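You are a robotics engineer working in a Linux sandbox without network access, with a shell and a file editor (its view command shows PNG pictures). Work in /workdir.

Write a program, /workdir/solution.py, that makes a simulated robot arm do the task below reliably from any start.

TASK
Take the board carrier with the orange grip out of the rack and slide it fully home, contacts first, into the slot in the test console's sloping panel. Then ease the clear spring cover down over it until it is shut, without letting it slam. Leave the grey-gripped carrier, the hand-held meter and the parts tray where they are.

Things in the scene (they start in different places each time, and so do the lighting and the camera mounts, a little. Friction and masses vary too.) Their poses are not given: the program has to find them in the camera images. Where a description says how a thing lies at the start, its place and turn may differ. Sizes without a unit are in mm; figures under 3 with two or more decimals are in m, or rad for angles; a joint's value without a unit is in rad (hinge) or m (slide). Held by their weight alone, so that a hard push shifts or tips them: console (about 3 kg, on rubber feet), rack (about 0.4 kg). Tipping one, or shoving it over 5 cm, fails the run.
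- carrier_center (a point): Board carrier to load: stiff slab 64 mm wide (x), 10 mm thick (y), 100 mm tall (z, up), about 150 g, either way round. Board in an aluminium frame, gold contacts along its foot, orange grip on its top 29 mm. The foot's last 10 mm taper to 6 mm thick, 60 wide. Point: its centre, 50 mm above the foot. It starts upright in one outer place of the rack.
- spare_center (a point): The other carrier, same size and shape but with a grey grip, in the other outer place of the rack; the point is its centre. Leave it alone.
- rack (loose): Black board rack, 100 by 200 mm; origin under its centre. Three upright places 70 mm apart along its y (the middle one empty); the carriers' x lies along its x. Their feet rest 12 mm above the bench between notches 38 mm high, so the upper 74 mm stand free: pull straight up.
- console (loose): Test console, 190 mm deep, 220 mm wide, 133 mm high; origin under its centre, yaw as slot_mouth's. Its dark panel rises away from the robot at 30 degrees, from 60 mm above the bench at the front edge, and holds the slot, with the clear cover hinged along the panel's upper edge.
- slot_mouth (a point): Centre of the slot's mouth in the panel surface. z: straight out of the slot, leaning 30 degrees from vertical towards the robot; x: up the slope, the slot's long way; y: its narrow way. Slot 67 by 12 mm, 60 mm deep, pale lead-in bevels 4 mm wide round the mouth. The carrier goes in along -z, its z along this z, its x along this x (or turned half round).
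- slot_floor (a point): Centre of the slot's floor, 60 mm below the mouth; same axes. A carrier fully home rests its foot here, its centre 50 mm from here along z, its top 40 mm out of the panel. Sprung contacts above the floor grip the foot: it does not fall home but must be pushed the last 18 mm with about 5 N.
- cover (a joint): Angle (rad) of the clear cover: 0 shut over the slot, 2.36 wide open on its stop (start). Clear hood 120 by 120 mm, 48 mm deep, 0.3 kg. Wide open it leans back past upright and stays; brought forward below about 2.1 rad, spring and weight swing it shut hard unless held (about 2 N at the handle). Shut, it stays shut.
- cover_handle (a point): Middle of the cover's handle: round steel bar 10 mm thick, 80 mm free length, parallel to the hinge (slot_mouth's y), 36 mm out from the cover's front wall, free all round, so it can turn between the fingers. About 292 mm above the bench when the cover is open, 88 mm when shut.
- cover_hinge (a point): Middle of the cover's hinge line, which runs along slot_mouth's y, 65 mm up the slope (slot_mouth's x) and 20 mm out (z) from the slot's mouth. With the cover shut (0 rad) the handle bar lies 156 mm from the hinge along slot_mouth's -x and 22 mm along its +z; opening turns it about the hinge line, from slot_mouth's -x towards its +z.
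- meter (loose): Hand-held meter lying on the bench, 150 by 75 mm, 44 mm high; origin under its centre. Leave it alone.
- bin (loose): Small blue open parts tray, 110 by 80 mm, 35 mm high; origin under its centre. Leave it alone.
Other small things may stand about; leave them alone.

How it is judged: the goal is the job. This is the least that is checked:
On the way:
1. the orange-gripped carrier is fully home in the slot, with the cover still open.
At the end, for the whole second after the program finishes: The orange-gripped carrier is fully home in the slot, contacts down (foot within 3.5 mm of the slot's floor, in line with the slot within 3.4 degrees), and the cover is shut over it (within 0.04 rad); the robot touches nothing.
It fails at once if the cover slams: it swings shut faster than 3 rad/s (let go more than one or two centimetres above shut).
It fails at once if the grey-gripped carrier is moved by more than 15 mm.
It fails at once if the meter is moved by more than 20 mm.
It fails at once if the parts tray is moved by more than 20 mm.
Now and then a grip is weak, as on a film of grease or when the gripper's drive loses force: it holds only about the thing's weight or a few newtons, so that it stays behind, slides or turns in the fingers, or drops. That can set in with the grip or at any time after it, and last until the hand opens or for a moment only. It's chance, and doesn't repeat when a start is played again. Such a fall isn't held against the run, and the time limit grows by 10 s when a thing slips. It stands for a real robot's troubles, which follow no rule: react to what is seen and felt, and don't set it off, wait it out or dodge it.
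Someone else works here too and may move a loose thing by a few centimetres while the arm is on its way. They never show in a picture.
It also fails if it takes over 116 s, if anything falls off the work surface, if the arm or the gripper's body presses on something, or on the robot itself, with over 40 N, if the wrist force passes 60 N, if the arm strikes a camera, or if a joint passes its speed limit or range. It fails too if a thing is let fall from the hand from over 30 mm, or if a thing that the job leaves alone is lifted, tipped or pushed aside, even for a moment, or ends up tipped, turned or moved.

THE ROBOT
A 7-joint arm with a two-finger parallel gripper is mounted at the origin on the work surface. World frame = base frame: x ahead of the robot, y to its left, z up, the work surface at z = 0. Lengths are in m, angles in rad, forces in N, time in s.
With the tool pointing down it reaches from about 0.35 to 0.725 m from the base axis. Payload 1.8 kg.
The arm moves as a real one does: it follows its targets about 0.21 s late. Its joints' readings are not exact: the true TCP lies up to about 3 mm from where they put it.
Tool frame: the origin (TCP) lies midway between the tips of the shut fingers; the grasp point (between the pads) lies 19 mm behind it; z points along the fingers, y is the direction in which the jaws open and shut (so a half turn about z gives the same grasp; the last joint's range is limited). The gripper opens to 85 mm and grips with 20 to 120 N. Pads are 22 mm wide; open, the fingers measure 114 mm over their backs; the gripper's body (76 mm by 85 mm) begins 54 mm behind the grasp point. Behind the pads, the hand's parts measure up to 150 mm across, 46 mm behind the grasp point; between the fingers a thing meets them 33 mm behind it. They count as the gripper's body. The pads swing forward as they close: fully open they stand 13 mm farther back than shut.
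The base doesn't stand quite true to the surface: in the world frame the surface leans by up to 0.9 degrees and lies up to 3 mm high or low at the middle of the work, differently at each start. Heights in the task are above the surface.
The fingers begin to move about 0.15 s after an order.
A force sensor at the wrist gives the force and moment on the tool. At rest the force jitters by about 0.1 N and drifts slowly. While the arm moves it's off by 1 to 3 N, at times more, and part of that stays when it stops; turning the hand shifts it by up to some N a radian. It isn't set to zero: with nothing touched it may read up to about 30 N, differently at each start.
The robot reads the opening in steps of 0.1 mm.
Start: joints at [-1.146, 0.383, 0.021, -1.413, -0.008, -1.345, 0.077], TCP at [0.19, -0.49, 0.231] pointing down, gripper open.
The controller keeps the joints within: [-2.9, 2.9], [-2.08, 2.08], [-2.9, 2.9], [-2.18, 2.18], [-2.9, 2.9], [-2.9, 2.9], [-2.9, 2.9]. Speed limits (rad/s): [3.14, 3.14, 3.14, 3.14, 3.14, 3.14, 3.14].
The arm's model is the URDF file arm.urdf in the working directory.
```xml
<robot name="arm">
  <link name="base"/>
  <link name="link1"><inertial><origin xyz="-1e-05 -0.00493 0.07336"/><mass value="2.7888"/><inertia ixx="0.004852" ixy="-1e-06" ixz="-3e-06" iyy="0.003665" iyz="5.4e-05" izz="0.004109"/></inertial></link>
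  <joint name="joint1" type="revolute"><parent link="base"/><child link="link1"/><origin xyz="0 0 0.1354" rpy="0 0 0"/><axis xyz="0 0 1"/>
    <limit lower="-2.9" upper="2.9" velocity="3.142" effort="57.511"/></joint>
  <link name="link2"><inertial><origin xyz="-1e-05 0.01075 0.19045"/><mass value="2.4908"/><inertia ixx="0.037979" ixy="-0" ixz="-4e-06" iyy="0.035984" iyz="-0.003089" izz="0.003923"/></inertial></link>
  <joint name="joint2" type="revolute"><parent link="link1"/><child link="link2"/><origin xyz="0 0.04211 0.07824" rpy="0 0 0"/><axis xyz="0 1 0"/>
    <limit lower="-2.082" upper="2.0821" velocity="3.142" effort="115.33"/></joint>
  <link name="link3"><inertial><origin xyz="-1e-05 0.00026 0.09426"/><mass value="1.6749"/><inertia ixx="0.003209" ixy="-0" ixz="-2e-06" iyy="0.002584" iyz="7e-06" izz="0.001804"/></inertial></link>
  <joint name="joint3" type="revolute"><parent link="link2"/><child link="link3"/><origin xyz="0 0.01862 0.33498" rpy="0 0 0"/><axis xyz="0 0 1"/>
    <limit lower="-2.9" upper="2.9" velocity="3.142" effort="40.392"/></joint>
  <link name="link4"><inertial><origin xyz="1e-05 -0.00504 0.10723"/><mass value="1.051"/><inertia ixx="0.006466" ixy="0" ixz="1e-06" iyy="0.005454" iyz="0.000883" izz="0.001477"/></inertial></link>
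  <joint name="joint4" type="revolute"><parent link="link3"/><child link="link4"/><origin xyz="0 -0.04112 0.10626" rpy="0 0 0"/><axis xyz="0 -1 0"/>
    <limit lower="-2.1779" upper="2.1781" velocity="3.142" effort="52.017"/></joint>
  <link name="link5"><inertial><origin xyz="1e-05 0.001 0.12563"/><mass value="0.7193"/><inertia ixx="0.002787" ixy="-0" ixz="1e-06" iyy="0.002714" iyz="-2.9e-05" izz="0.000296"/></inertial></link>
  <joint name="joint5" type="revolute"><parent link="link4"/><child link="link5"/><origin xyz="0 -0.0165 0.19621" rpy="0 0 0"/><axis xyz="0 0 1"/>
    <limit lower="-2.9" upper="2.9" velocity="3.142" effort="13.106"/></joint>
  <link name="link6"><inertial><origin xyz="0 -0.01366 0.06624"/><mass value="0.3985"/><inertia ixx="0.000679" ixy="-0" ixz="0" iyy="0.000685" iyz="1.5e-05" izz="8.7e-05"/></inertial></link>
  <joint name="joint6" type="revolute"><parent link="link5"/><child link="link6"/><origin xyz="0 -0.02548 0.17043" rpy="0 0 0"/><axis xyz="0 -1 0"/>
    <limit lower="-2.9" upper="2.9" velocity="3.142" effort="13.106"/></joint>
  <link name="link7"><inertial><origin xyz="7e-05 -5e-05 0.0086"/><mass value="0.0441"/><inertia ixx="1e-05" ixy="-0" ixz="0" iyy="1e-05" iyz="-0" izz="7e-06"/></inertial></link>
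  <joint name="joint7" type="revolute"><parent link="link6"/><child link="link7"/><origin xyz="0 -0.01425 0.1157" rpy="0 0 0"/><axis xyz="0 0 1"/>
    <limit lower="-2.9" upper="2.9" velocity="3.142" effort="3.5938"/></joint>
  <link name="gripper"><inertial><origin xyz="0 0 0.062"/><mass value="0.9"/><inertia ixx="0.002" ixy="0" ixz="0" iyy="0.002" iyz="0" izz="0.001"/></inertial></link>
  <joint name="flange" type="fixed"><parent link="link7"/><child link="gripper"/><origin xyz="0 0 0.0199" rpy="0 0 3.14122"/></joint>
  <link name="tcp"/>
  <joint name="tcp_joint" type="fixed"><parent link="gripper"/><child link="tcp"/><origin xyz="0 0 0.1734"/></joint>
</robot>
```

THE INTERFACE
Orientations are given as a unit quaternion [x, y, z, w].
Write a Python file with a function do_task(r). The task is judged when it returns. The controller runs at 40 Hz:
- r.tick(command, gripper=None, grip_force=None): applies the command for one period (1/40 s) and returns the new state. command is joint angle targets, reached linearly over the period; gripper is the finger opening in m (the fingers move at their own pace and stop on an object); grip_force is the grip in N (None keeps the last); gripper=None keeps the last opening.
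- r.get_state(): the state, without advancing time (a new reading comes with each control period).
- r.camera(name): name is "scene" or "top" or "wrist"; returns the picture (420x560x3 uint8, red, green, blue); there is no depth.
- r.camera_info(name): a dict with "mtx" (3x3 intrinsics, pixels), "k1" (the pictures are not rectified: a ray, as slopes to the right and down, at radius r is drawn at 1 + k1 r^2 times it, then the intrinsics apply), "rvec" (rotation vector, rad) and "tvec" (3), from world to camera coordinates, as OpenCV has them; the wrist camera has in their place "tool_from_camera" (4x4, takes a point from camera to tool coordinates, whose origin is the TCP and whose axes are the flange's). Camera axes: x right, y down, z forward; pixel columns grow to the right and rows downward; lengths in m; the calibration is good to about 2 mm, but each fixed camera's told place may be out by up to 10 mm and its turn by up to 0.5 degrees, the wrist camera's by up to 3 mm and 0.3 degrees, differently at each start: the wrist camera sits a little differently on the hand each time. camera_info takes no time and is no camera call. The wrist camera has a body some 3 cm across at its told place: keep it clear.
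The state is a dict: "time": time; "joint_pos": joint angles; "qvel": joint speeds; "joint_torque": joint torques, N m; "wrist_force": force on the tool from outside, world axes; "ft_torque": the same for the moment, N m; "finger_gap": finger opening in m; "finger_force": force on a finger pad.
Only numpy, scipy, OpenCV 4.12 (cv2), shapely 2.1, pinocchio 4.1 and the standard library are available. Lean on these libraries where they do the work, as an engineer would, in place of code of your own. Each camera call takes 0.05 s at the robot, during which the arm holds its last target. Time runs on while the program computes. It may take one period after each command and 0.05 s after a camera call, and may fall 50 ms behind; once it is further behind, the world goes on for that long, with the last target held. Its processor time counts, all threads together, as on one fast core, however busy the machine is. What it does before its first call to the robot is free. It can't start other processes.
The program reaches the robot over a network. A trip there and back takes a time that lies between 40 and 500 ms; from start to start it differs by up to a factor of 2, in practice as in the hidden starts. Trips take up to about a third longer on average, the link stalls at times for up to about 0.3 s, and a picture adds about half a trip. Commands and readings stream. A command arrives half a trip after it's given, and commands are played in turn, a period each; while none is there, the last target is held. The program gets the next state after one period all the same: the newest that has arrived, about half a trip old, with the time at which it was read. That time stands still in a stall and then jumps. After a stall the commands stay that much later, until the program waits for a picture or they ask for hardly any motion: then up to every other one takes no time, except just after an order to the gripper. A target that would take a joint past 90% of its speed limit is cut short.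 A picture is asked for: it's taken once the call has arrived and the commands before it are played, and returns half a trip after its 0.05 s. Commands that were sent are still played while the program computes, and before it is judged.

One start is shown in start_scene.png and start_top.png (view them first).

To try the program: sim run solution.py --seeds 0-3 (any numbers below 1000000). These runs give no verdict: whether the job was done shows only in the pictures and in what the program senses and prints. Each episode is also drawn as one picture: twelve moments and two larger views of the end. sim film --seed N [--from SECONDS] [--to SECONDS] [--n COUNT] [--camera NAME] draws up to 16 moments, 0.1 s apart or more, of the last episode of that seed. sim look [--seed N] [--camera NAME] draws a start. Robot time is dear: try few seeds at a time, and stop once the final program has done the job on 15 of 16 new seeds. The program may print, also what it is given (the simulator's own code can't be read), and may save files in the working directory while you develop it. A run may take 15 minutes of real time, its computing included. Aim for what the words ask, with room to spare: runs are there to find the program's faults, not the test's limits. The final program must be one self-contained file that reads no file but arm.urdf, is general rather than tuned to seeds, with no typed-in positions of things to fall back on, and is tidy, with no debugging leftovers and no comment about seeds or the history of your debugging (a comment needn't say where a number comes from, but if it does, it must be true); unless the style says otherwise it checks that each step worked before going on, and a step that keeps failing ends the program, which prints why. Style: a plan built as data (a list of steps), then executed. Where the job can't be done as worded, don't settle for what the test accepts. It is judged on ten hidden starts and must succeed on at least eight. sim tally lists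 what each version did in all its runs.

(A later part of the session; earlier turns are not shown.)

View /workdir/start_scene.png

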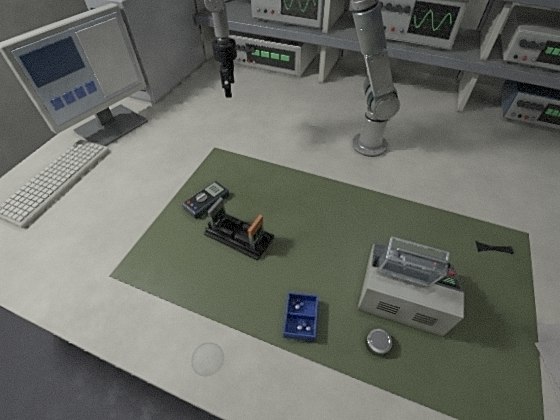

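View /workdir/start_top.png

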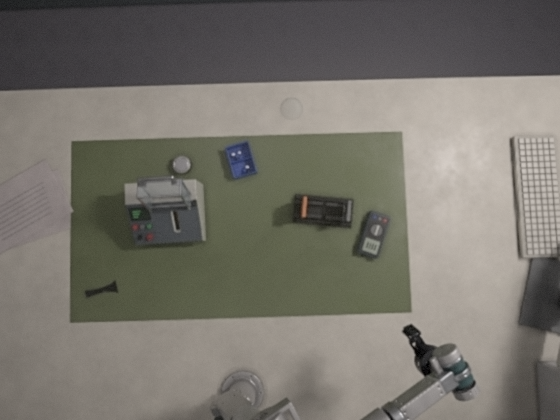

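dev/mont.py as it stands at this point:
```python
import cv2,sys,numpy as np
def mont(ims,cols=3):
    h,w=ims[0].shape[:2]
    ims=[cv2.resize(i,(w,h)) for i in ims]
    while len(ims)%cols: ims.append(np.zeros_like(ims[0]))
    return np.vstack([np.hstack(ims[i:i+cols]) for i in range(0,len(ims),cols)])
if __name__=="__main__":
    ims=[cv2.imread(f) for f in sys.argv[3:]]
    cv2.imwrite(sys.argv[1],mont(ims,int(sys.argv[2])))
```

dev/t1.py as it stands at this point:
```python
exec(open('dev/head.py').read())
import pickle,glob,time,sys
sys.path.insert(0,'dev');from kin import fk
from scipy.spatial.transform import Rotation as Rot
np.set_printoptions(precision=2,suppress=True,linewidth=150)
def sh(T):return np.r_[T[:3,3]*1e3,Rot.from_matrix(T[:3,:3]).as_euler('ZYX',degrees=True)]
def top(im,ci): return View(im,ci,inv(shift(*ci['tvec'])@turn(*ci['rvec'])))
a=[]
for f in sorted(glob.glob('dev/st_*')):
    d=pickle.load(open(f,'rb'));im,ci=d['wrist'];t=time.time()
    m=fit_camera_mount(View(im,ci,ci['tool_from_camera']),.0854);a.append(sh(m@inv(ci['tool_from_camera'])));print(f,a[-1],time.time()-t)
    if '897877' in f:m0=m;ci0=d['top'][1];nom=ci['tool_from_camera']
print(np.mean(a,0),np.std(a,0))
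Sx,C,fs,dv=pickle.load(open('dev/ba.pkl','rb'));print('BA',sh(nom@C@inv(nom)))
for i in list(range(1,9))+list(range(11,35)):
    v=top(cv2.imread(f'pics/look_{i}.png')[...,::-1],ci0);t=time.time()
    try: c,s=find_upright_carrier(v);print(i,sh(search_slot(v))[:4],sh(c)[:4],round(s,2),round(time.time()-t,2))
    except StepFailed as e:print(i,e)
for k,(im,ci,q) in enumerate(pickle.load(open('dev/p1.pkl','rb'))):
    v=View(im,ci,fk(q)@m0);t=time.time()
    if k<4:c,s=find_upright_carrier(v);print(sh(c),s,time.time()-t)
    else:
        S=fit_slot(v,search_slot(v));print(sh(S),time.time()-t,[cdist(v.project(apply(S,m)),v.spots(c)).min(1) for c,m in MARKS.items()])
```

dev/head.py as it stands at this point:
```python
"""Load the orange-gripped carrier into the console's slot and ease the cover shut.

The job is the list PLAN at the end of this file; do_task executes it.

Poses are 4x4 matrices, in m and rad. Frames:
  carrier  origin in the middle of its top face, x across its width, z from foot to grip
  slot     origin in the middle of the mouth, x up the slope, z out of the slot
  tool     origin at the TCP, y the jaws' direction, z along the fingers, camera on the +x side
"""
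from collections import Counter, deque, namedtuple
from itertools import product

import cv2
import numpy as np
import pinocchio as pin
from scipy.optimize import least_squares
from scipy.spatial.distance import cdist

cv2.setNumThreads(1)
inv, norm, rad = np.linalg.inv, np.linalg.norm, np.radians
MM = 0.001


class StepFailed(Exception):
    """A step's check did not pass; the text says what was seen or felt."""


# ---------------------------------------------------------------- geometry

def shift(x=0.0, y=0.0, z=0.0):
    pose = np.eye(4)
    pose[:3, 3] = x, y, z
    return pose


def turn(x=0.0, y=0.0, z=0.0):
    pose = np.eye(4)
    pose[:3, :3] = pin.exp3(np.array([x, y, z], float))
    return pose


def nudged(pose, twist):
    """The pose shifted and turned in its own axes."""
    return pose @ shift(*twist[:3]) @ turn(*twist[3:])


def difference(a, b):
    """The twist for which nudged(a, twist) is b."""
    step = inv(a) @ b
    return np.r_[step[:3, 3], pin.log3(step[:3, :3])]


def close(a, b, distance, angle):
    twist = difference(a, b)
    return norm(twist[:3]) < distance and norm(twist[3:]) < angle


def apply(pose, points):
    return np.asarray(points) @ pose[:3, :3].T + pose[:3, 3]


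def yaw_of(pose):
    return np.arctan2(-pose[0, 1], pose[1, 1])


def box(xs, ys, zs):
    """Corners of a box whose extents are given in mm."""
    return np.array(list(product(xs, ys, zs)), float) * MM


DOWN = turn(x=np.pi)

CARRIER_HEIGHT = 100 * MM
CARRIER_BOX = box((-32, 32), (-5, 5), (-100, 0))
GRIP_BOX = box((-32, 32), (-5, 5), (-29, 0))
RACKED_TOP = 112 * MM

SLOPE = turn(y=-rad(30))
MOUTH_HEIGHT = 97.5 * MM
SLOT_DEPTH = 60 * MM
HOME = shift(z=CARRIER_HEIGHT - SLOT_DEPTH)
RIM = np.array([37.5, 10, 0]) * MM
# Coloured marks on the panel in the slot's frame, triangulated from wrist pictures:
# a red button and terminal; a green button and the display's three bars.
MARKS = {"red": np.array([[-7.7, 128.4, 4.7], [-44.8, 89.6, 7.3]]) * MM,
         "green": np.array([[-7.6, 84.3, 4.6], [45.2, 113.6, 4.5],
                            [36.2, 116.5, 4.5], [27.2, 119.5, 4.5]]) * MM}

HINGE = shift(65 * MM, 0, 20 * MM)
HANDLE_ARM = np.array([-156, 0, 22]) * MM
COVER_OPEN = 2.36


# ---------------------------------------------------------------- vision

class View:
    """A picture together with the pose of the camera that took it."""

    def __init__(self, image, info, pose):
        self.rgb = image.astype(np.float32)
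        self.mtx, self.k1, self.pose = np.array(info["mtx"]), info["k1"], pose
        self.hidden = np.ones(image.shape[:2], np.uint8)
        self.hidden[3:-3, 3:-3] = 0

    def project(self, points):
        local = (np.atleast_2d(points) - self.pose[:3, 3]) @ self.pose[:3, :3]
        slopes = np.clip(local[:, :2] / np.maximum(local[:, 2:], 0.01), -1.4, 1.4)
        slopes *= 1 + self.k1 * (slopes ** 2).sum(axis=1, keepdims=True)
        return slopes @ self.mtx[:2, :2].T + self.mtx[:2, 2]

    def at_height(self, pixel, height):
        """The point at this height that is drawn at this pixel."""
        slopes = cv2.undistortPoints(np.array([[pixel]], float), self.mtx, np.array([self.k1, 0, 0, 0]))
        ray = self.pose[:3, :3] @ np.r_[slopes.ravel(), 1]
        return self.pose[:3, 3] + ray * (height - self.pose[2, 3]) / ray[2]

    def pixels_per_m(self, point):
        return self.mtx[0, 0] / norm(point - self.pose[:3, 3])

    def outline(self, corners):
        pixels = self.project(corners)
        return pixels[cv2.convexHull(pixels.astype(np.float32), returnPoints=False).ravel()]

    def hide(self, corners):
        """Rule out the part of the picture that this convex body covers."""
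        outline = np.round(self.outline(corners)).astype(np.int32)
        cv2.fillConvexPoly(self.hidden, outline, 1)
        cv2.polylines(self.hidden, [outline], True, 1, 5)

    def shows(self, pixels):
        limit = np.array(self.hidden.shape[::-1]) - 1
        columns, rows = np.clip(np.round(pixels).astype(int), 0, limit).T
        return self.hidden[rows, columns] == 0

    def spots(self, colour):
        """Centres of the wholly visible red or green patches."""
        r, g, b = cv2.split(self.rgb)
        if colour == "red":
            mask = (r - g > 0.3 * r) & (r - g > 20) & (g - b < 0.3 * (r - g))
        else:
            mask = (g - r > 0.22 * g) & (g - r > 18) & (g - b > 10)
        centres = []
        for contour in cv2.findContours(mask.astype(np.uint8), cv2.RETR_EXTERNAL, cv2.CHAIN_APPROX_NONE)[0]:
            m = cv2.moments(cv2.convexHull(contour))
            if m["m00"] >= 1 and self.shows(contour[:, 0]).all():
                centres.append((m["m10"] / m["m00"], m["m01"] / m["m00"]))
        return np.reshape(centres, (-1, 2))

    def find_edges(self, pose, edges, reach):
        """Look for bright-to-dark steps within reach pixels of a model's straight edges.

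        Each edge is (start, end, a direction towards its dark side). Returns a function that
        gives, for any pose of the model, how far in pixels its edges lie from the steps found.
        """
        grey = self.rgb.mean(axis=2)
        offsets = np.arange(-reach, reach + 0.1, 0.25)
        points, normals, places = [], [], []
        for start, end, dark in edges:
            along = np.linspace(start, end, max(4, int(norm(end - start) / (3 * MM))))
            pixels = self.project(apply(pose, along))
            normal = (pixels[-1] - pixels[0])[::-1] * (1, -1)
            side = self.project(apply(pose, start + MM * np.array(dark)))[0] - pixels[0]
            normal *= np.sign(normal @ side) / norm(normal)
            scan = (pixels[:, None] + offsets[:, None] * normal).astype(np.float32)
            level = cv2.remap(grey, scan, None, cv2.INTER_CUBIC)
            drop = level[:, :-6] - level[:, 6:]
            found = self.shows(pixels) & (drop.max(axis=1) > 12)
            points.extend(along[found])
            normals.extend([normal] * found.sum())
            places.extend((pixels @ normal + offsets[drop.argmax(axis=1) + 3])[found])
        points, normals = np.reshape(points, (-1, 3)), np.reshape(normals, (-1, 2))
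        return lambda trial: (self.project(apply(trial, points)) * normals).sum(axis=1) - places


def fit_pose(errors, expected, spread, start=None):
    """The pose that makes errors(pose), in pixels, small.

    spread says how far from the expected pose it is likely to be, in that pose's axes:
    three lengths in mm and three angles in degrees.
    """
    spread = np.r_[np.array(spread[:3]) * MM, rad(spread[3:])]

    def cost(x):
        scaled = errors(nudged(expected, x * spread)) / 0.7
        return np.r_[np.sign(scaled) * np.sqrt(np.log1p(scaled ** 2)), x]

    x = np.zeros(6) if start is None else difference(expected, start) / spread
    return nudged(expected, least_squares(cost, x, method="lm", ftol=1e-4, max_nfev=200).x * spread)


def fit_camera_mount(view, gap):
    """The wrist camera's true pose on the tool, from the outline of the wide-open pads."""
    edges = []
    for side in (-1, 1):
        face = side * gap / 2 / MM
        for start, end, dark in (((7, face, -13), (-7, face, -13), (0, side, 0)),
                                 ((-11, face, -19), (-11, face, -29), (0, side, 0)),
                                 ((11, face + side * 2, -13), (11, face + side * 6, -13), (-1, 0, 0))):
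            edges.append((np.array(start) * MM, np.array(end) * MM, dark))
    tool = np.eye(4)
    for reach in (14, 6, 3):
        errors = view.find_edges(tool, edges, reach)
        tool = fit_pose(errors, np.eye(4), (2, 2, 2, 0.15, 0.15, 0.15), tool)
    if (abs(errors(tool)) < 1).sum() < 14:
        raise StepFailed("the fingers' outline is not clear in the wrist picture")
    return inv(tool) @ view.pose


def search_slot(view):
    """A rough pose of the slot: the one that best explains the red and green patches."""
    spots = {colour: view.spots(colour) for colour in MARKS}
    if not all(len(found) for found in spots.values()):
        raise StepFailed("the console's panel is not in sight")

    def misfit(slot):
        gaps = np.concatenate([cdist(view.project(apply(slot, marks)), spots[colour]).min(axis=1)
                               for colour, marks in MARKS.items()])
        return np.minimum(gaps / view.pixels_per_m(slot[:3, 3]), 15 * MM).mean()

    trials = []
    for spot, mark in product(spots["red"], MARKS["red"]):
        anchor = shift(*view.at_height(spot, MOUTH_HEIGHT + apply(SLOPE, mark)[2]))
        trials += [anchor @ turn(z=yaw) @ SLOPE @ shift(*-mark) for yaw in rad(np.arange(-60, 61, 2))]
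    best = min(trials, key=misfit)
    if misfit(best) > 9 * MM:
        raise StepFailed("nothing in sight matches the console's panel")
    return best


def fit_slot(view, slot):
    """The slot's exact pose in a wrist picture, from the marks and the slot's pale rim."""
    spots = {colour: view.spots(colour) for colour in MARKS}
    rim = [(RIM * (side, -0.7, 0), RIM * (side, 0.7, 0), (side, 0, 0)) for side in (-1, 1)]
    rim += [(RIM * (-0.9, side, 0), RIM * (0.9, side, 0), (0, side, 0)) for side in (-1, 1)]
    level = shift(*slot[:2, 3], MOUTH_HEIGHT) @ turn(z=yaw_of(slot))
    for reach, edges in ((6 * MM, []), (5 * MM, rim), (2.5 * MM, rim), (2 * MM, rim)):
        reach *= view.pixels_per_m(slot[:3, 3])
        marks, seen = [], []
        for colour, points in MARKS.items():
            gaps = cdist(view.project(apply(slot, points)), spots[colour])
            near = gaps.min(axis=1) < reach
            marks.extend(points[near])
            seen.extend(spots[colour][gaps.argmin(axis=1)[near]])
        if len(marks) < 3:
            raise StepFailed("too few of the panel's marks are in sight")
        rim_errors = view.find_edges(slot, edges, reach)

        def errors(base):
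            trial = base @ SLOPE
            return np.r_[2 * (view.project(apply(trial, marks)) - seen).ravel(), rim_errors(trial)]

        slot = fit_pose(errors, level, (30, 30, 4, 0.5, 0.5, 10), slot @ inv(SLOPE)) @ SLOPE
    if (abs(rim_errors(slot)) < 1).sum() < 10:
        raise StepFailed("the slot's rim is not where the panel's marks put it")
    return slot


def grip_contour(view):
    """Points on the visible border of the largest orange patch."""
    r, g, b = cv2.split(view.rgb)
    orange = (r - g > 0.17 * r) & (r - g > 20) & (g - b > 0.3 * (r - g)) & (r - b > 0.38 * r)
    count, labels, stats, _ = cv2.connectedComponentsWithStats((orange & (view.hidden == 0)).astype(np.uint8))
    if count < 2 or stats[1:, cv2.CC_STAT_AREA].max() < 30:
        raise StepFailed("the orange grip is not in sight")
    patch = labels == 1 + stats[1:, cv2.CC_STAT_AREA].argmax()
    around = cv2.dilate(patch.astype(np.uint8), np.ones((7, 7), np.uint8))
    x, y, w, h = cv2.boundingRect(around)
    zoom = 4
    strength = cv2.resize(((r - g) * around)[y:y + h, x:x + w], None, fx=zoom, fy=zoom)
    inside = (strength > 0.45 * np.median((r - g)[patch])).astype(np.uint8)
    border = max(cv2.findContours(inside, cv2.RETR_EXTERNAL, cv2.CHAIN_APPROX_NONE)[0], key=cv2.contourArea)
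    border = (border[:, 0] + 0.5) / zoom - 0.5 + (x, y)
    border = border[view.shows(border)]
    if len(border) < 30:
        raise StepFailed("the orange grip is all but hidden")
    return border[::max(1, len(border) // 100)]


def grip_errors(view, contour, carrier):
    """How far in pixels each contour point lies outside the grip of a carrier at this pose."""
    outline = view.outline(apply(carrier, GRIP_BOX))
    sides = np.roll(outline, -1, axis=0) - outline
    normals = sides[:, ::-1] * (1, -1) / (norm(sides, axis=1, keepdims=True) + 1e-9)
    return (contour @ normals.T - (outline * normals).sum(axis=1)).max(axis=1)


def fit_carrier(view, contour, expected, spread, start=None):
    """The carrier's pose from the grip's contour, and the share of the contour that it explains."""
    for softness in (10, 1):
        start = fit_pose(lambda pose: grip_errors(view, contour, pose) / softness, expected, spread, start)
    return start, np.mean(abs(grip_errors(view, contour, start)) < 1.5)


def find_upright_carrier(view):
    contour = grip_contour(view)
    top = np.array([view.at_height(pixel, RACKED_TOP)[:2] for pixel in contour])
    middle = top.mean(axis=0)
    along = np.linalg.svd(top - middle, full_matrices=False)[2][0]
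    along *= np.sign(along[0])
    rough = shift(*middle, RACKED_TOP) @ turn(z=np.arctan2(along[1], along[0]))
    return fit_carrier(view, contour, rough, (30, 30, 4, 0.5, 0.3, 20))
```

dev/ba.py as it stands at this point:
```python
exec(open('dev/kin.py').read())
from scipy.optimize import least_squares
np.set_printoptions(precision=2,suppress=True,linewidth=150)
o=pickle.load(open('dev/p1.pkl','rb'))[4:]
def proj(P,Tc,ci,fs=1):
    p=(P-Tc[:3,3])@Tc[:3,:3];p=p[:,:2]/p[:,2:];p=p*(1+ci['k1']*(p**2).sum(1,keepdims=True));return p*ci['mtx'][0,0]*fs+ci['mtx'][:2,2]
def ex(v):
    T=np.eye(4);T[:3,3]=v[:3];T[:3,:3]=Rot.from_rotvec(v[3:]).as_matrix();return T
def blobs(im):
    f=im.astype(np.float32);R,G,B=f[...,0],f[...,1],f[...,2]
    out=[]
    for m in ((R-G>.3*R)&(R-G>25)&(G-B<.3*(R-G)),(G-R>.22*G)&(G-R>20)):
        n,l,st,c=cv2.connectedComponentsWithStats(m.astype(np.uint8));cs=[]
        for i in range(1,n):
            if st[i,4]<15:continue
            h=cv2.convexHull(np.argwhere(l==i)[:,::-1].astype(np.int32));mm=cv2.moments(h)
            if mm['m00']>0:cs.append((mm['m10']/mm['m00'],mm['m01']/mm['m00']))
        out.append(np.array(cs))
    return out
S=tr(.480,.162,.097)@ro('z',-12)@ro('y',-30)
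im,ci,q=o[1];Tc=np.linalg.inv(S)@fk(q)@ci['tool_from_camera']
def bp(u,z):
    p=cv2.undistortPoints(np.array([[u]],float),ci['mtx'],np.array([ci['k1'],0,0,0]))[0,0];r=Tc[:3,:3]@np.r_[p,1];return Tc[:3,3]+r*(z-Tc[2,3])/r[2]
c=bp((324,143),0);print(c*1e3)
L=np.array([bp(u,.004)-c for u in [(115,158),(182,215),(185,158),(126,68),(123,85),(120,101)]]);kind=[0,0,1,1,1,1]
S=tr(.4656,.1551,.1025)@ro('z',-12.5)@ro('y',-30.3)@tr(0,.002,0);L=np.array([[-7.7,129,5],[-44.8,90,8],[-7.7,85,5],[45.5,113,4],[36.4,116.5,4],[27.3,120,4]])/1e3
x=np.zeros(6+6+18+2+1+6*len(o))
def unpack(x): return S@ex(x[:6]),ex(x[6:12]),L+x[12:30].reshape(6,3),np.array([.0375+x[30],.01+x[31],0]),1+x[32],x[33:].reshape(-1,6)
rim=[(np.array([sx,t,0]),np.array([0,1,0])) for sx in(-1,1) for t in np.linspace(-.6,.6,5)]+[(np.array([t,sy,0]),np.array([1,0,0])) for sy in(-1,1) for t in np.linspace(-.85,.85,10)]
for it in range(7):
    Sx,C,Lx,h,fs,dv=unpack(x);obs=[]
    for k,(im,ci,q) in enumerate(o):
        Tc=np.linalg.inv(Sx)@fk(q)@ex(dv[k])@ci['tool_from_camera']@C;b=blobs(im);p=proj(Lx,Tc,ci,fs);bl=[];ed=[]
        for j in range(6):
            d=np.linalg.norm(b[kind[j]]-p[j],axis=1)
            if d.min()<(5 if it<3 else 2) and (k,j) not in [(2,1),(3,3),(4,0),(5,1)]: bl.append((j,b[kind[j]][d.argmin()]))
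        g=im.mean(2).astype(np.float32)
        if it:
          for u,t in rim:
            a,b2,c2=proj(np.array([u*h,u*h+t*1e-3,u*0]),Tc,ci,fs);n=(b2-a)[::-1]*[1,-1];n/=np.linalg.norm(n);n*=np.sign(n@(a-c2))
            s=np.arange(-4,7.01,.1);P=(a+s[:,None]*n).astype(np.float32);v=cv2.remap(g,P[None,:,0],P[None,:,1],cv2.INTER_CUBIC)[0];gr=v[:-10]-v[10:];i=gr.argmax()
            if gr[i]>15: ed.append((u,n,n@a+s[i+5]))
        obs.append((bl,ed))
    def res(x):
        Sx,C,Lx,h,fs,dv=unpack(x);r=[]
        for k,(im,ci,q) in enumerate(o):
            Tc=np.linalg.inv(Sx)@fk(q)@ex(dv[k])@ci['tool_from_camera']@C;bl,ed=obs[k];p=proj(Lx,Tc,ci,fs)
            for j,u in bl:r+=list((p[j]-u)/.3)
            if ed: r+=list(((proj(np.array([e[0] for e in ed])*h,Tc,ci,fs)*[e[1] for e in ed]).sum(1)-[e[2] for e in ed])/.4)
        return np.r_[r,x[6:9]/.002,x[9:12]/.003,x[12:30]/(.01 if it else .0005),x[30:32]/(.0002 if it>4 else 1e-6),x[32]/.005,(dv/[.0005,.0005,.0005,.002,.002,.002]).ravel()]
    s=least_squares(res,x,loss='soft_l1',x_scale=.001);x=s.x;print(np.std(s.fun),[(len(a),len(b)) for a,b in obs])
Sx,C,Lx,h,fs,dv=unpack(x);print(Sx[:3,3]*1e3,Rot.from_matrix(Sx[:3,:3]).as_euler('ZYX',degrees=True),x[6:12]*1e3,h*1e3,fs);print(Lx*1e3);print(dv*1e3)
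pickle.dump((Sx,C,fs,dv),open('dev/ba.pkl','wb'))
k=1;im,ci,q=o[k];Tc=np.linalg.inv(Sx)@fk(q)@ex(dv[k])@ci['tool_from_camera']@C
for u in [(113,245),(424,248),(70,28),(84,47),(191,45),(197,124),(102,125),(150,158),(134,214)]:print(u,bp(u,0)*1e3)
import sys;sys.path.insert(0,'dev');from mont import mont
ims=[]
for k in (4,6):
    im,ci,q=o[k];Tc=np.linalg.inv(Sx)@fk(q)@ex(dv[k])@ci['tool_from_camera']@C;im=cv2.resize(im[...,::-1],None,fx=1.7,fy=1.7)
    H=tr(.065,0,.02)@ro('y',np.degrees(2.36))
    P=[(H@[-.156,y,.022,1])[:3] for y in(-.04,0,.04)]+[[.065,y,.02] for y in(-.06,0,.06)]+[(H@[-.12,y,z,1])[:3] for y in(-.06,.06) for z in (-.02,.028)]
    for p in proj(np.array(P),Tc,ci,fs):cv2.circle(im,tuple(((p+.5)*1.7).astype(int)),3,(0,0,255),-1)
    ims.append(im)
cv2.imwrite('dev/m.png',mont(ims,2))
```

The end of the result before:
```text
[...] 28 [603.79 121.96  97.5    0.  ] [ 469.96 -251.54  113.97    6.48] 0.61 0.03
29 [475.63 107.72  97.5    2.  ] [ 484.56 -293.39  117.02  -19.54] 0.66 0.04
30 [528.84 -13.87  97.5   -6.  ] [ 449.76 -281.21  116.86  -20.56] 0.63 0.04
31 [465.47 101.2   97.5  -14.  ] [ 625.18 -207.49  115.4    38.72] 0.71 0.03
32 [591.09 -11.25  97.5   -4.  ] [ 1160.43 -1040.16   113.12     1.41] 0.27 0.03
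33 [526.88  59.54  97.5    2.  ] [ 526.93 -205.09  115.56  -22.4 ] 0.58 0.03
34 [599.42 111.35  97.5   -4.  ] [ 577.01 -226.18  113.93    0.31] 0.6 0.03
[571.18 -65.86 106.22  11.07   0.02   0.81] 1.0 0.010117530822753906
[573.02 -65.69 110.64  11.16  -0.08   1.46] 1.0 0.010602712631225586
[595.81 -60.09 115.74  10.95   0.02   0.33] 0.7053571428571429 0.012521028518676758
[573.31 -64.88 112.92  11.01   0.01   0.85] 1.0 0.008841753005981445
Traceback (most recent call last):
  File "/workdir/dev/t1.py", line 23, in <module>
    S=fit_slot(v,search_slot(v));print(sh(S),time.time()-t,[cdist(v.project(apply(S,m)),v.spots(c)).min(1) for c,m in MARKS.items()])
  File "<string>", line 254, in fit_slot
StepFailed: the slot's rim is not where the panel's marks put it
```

```bash
cd /workdir; python3 - <<'E'
s=open('dev/head.py').read()
s=s.replace("((7, face, -13), (-7, face, -13), (0, side, 0))","((6, face, -15), (-7, face, -15), (0, side, 0))").replace("((-11, face, -19), (-11, face, -29)","((-11, face, -21), (-11, face, -31)").replace("((11, face + side * 2, -13), (11, face + side * 6, -13)","((10, face + side * 2, -15), (10, face + side * 6, -15)")
open('dev/head.py','w').write(s)
s=open('dev/t1.py').read()
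open('dev/common.py','w').write(s[s.index('import pickle'):s.index('a=[]')]+"from mont import mont\n")
E
cat > dev/t2.py <<'E'
exec(open('dev/head.py').read());exec(open('dev/common.py').read())
a=[]
for f in sorted(glob.glob('dev/st_*')):
    d=pickle.load(open(f,'rb'));im,ci=d['wrist']
    m=fit_camera_mount(View(im,ci,ci['tool_from_camera']),.0854);a.append(sh(m@inv(ci['tool_from_camera'])))
    if '897877' in f:m0=m;print(a[-1])
print(np.mean(a,0),np.std(a,0))
ims=[]
def crop(im,c,pts,polys,h=70,z=6):
    x,y=(np.array(c)-h).astype(int);o=cv2.resize(np.pad(im,((100,100),(100,100),(0,0)))[y+100:y+100+2*h,x+100:x+100+2*h,::-1],None,fx=z,fy=z,interpolation=cv2.INTER_NEAREST)
    f=lambda p:np.round((np.array(p)-(x,y)+.5)*z).astype(np.int32)
    for p in polys:cv2.polylines(o,[f(p)],True,(255,0,0),1)
    for p in pts:cv2.circle(o,tuple(f(p)),2,(0,255,0),-1)
    return o
Sx=pickle.load(open('dev/ba.pkl','rb'))[0]
for k,(im,ci,q) in enumerate(pickle.load(open('dev/p1.pkl','rb'))):
    v=View(im,ci,fk(q)@m0)
    if k<2:
        c,s=find_upright_carrier(v);print(sh(c));g=grip_contour(v);ims.append(crop(im,g.mean(0),g,[v.outline(apply(c,GRIP_BOX))]))
        if k==1:print(im[240,308:345].T)
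    if k>=4:
        S=search_slot(v);print(sh(S))
        try:print('  ',sh(fit_slot(v,S)))
        except StepFailed as e:print(e)
        print('  ',sh(fit_slot(v,Sx)))
ims.append(crop(cv2.imread('pics/look_13.png')[...,::-1],(220,225),[],[]));ims.append(cv2.imread('pics/look_32.png'))
cv2.imwrite('dev/m.png',mont(ims,2))
E
python3 dev/t2.py
```

View /workdir/dev/m.png

```text
[ 1.75 -0.53  0.31  0.11  0.01 -0.06]
[ 0.58  0.39 -0.35  0.04  0.01 -0.03] [1.25 1.05 1.18 0.05 0.   0.02]
[570.27 -66.07 108.19  11.02   0.01   0.79]
[572.14 -65.79 112.82  11.1   -0.08   1.43]
[[ 56 177 168 144 148 154 151 174 251 254 253 250 248 249 255 255 247 251 252 254 255 255 253 247 247 244 245 242 241 241 232 192 149  95  92  90
   96]
 [ 58 178 168 142 141 139 125 134 198 191 185 180 179 184 193 239 183 183 180 177 176 174 170 163 163 160 161 160 162 167 169 143 116  76  81  84
   91]
 [ 64 190 181 153 144 134 110 110 165 151 139 131 129 133 143 189 133 132 128 125 124 123 121 114 115 113 115 114 118 127 134 117  98  64  74  79
   87]]
[468.66 159.71  97.5  -12.   -30.     0.  ]
the slot's rim is not where the panel's marks put it
   [466.24 157.88 103.34 -12.67 -30.07   0.09]
[469.57 159.82  97.5  -12.   -30.     0.  ]
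   [469.57 159.82  97.5  -12.   -30.    -0.  ]
   [466.28 157.64 103.66 -12.59 -30.29  -0.17]
[468.74 160.66  97.5  -12.   -30.     0.  ]
the slot's rim is not where the panel's marks put it
   [466.5  157.67 103.41 -12.56 -30.16  -0.14]
[469.75 160.99  97.5  -12.   -30.     0.  ]
the slot's rim is not where the panel's marks put it
   [466.03 156.98 103.34 -12.63 -30.27   0.06]
[467.9  159.74  97.5  -12.   -30.     0.  ]
   [467.9  159.74  97.5  -12.   -30.    -0.  ]
   [466.36 157.47 102.6  -12.62 -30.03  -0.09]
[468.4  159.49  97.5  -12.   -30.     0.  ]
the slot's rim is not where the panel's marks put it
   [466.06 158.06 103.18 -12.63 -29.88   0.05]
[467.85 158.69  97.5  -12.   -30.     0.  ]
the slot's rim is not where the panel's marks put it
   [465.22 158.34 103.34 -12.61 -30.12  -0.07]
[464.59 157.49  97.5  -14.   -30.     0.  ]
too few of the panel's marks are in sight
   [465.68 158.   102.73 -12.63 -29.91  -0.11]
```

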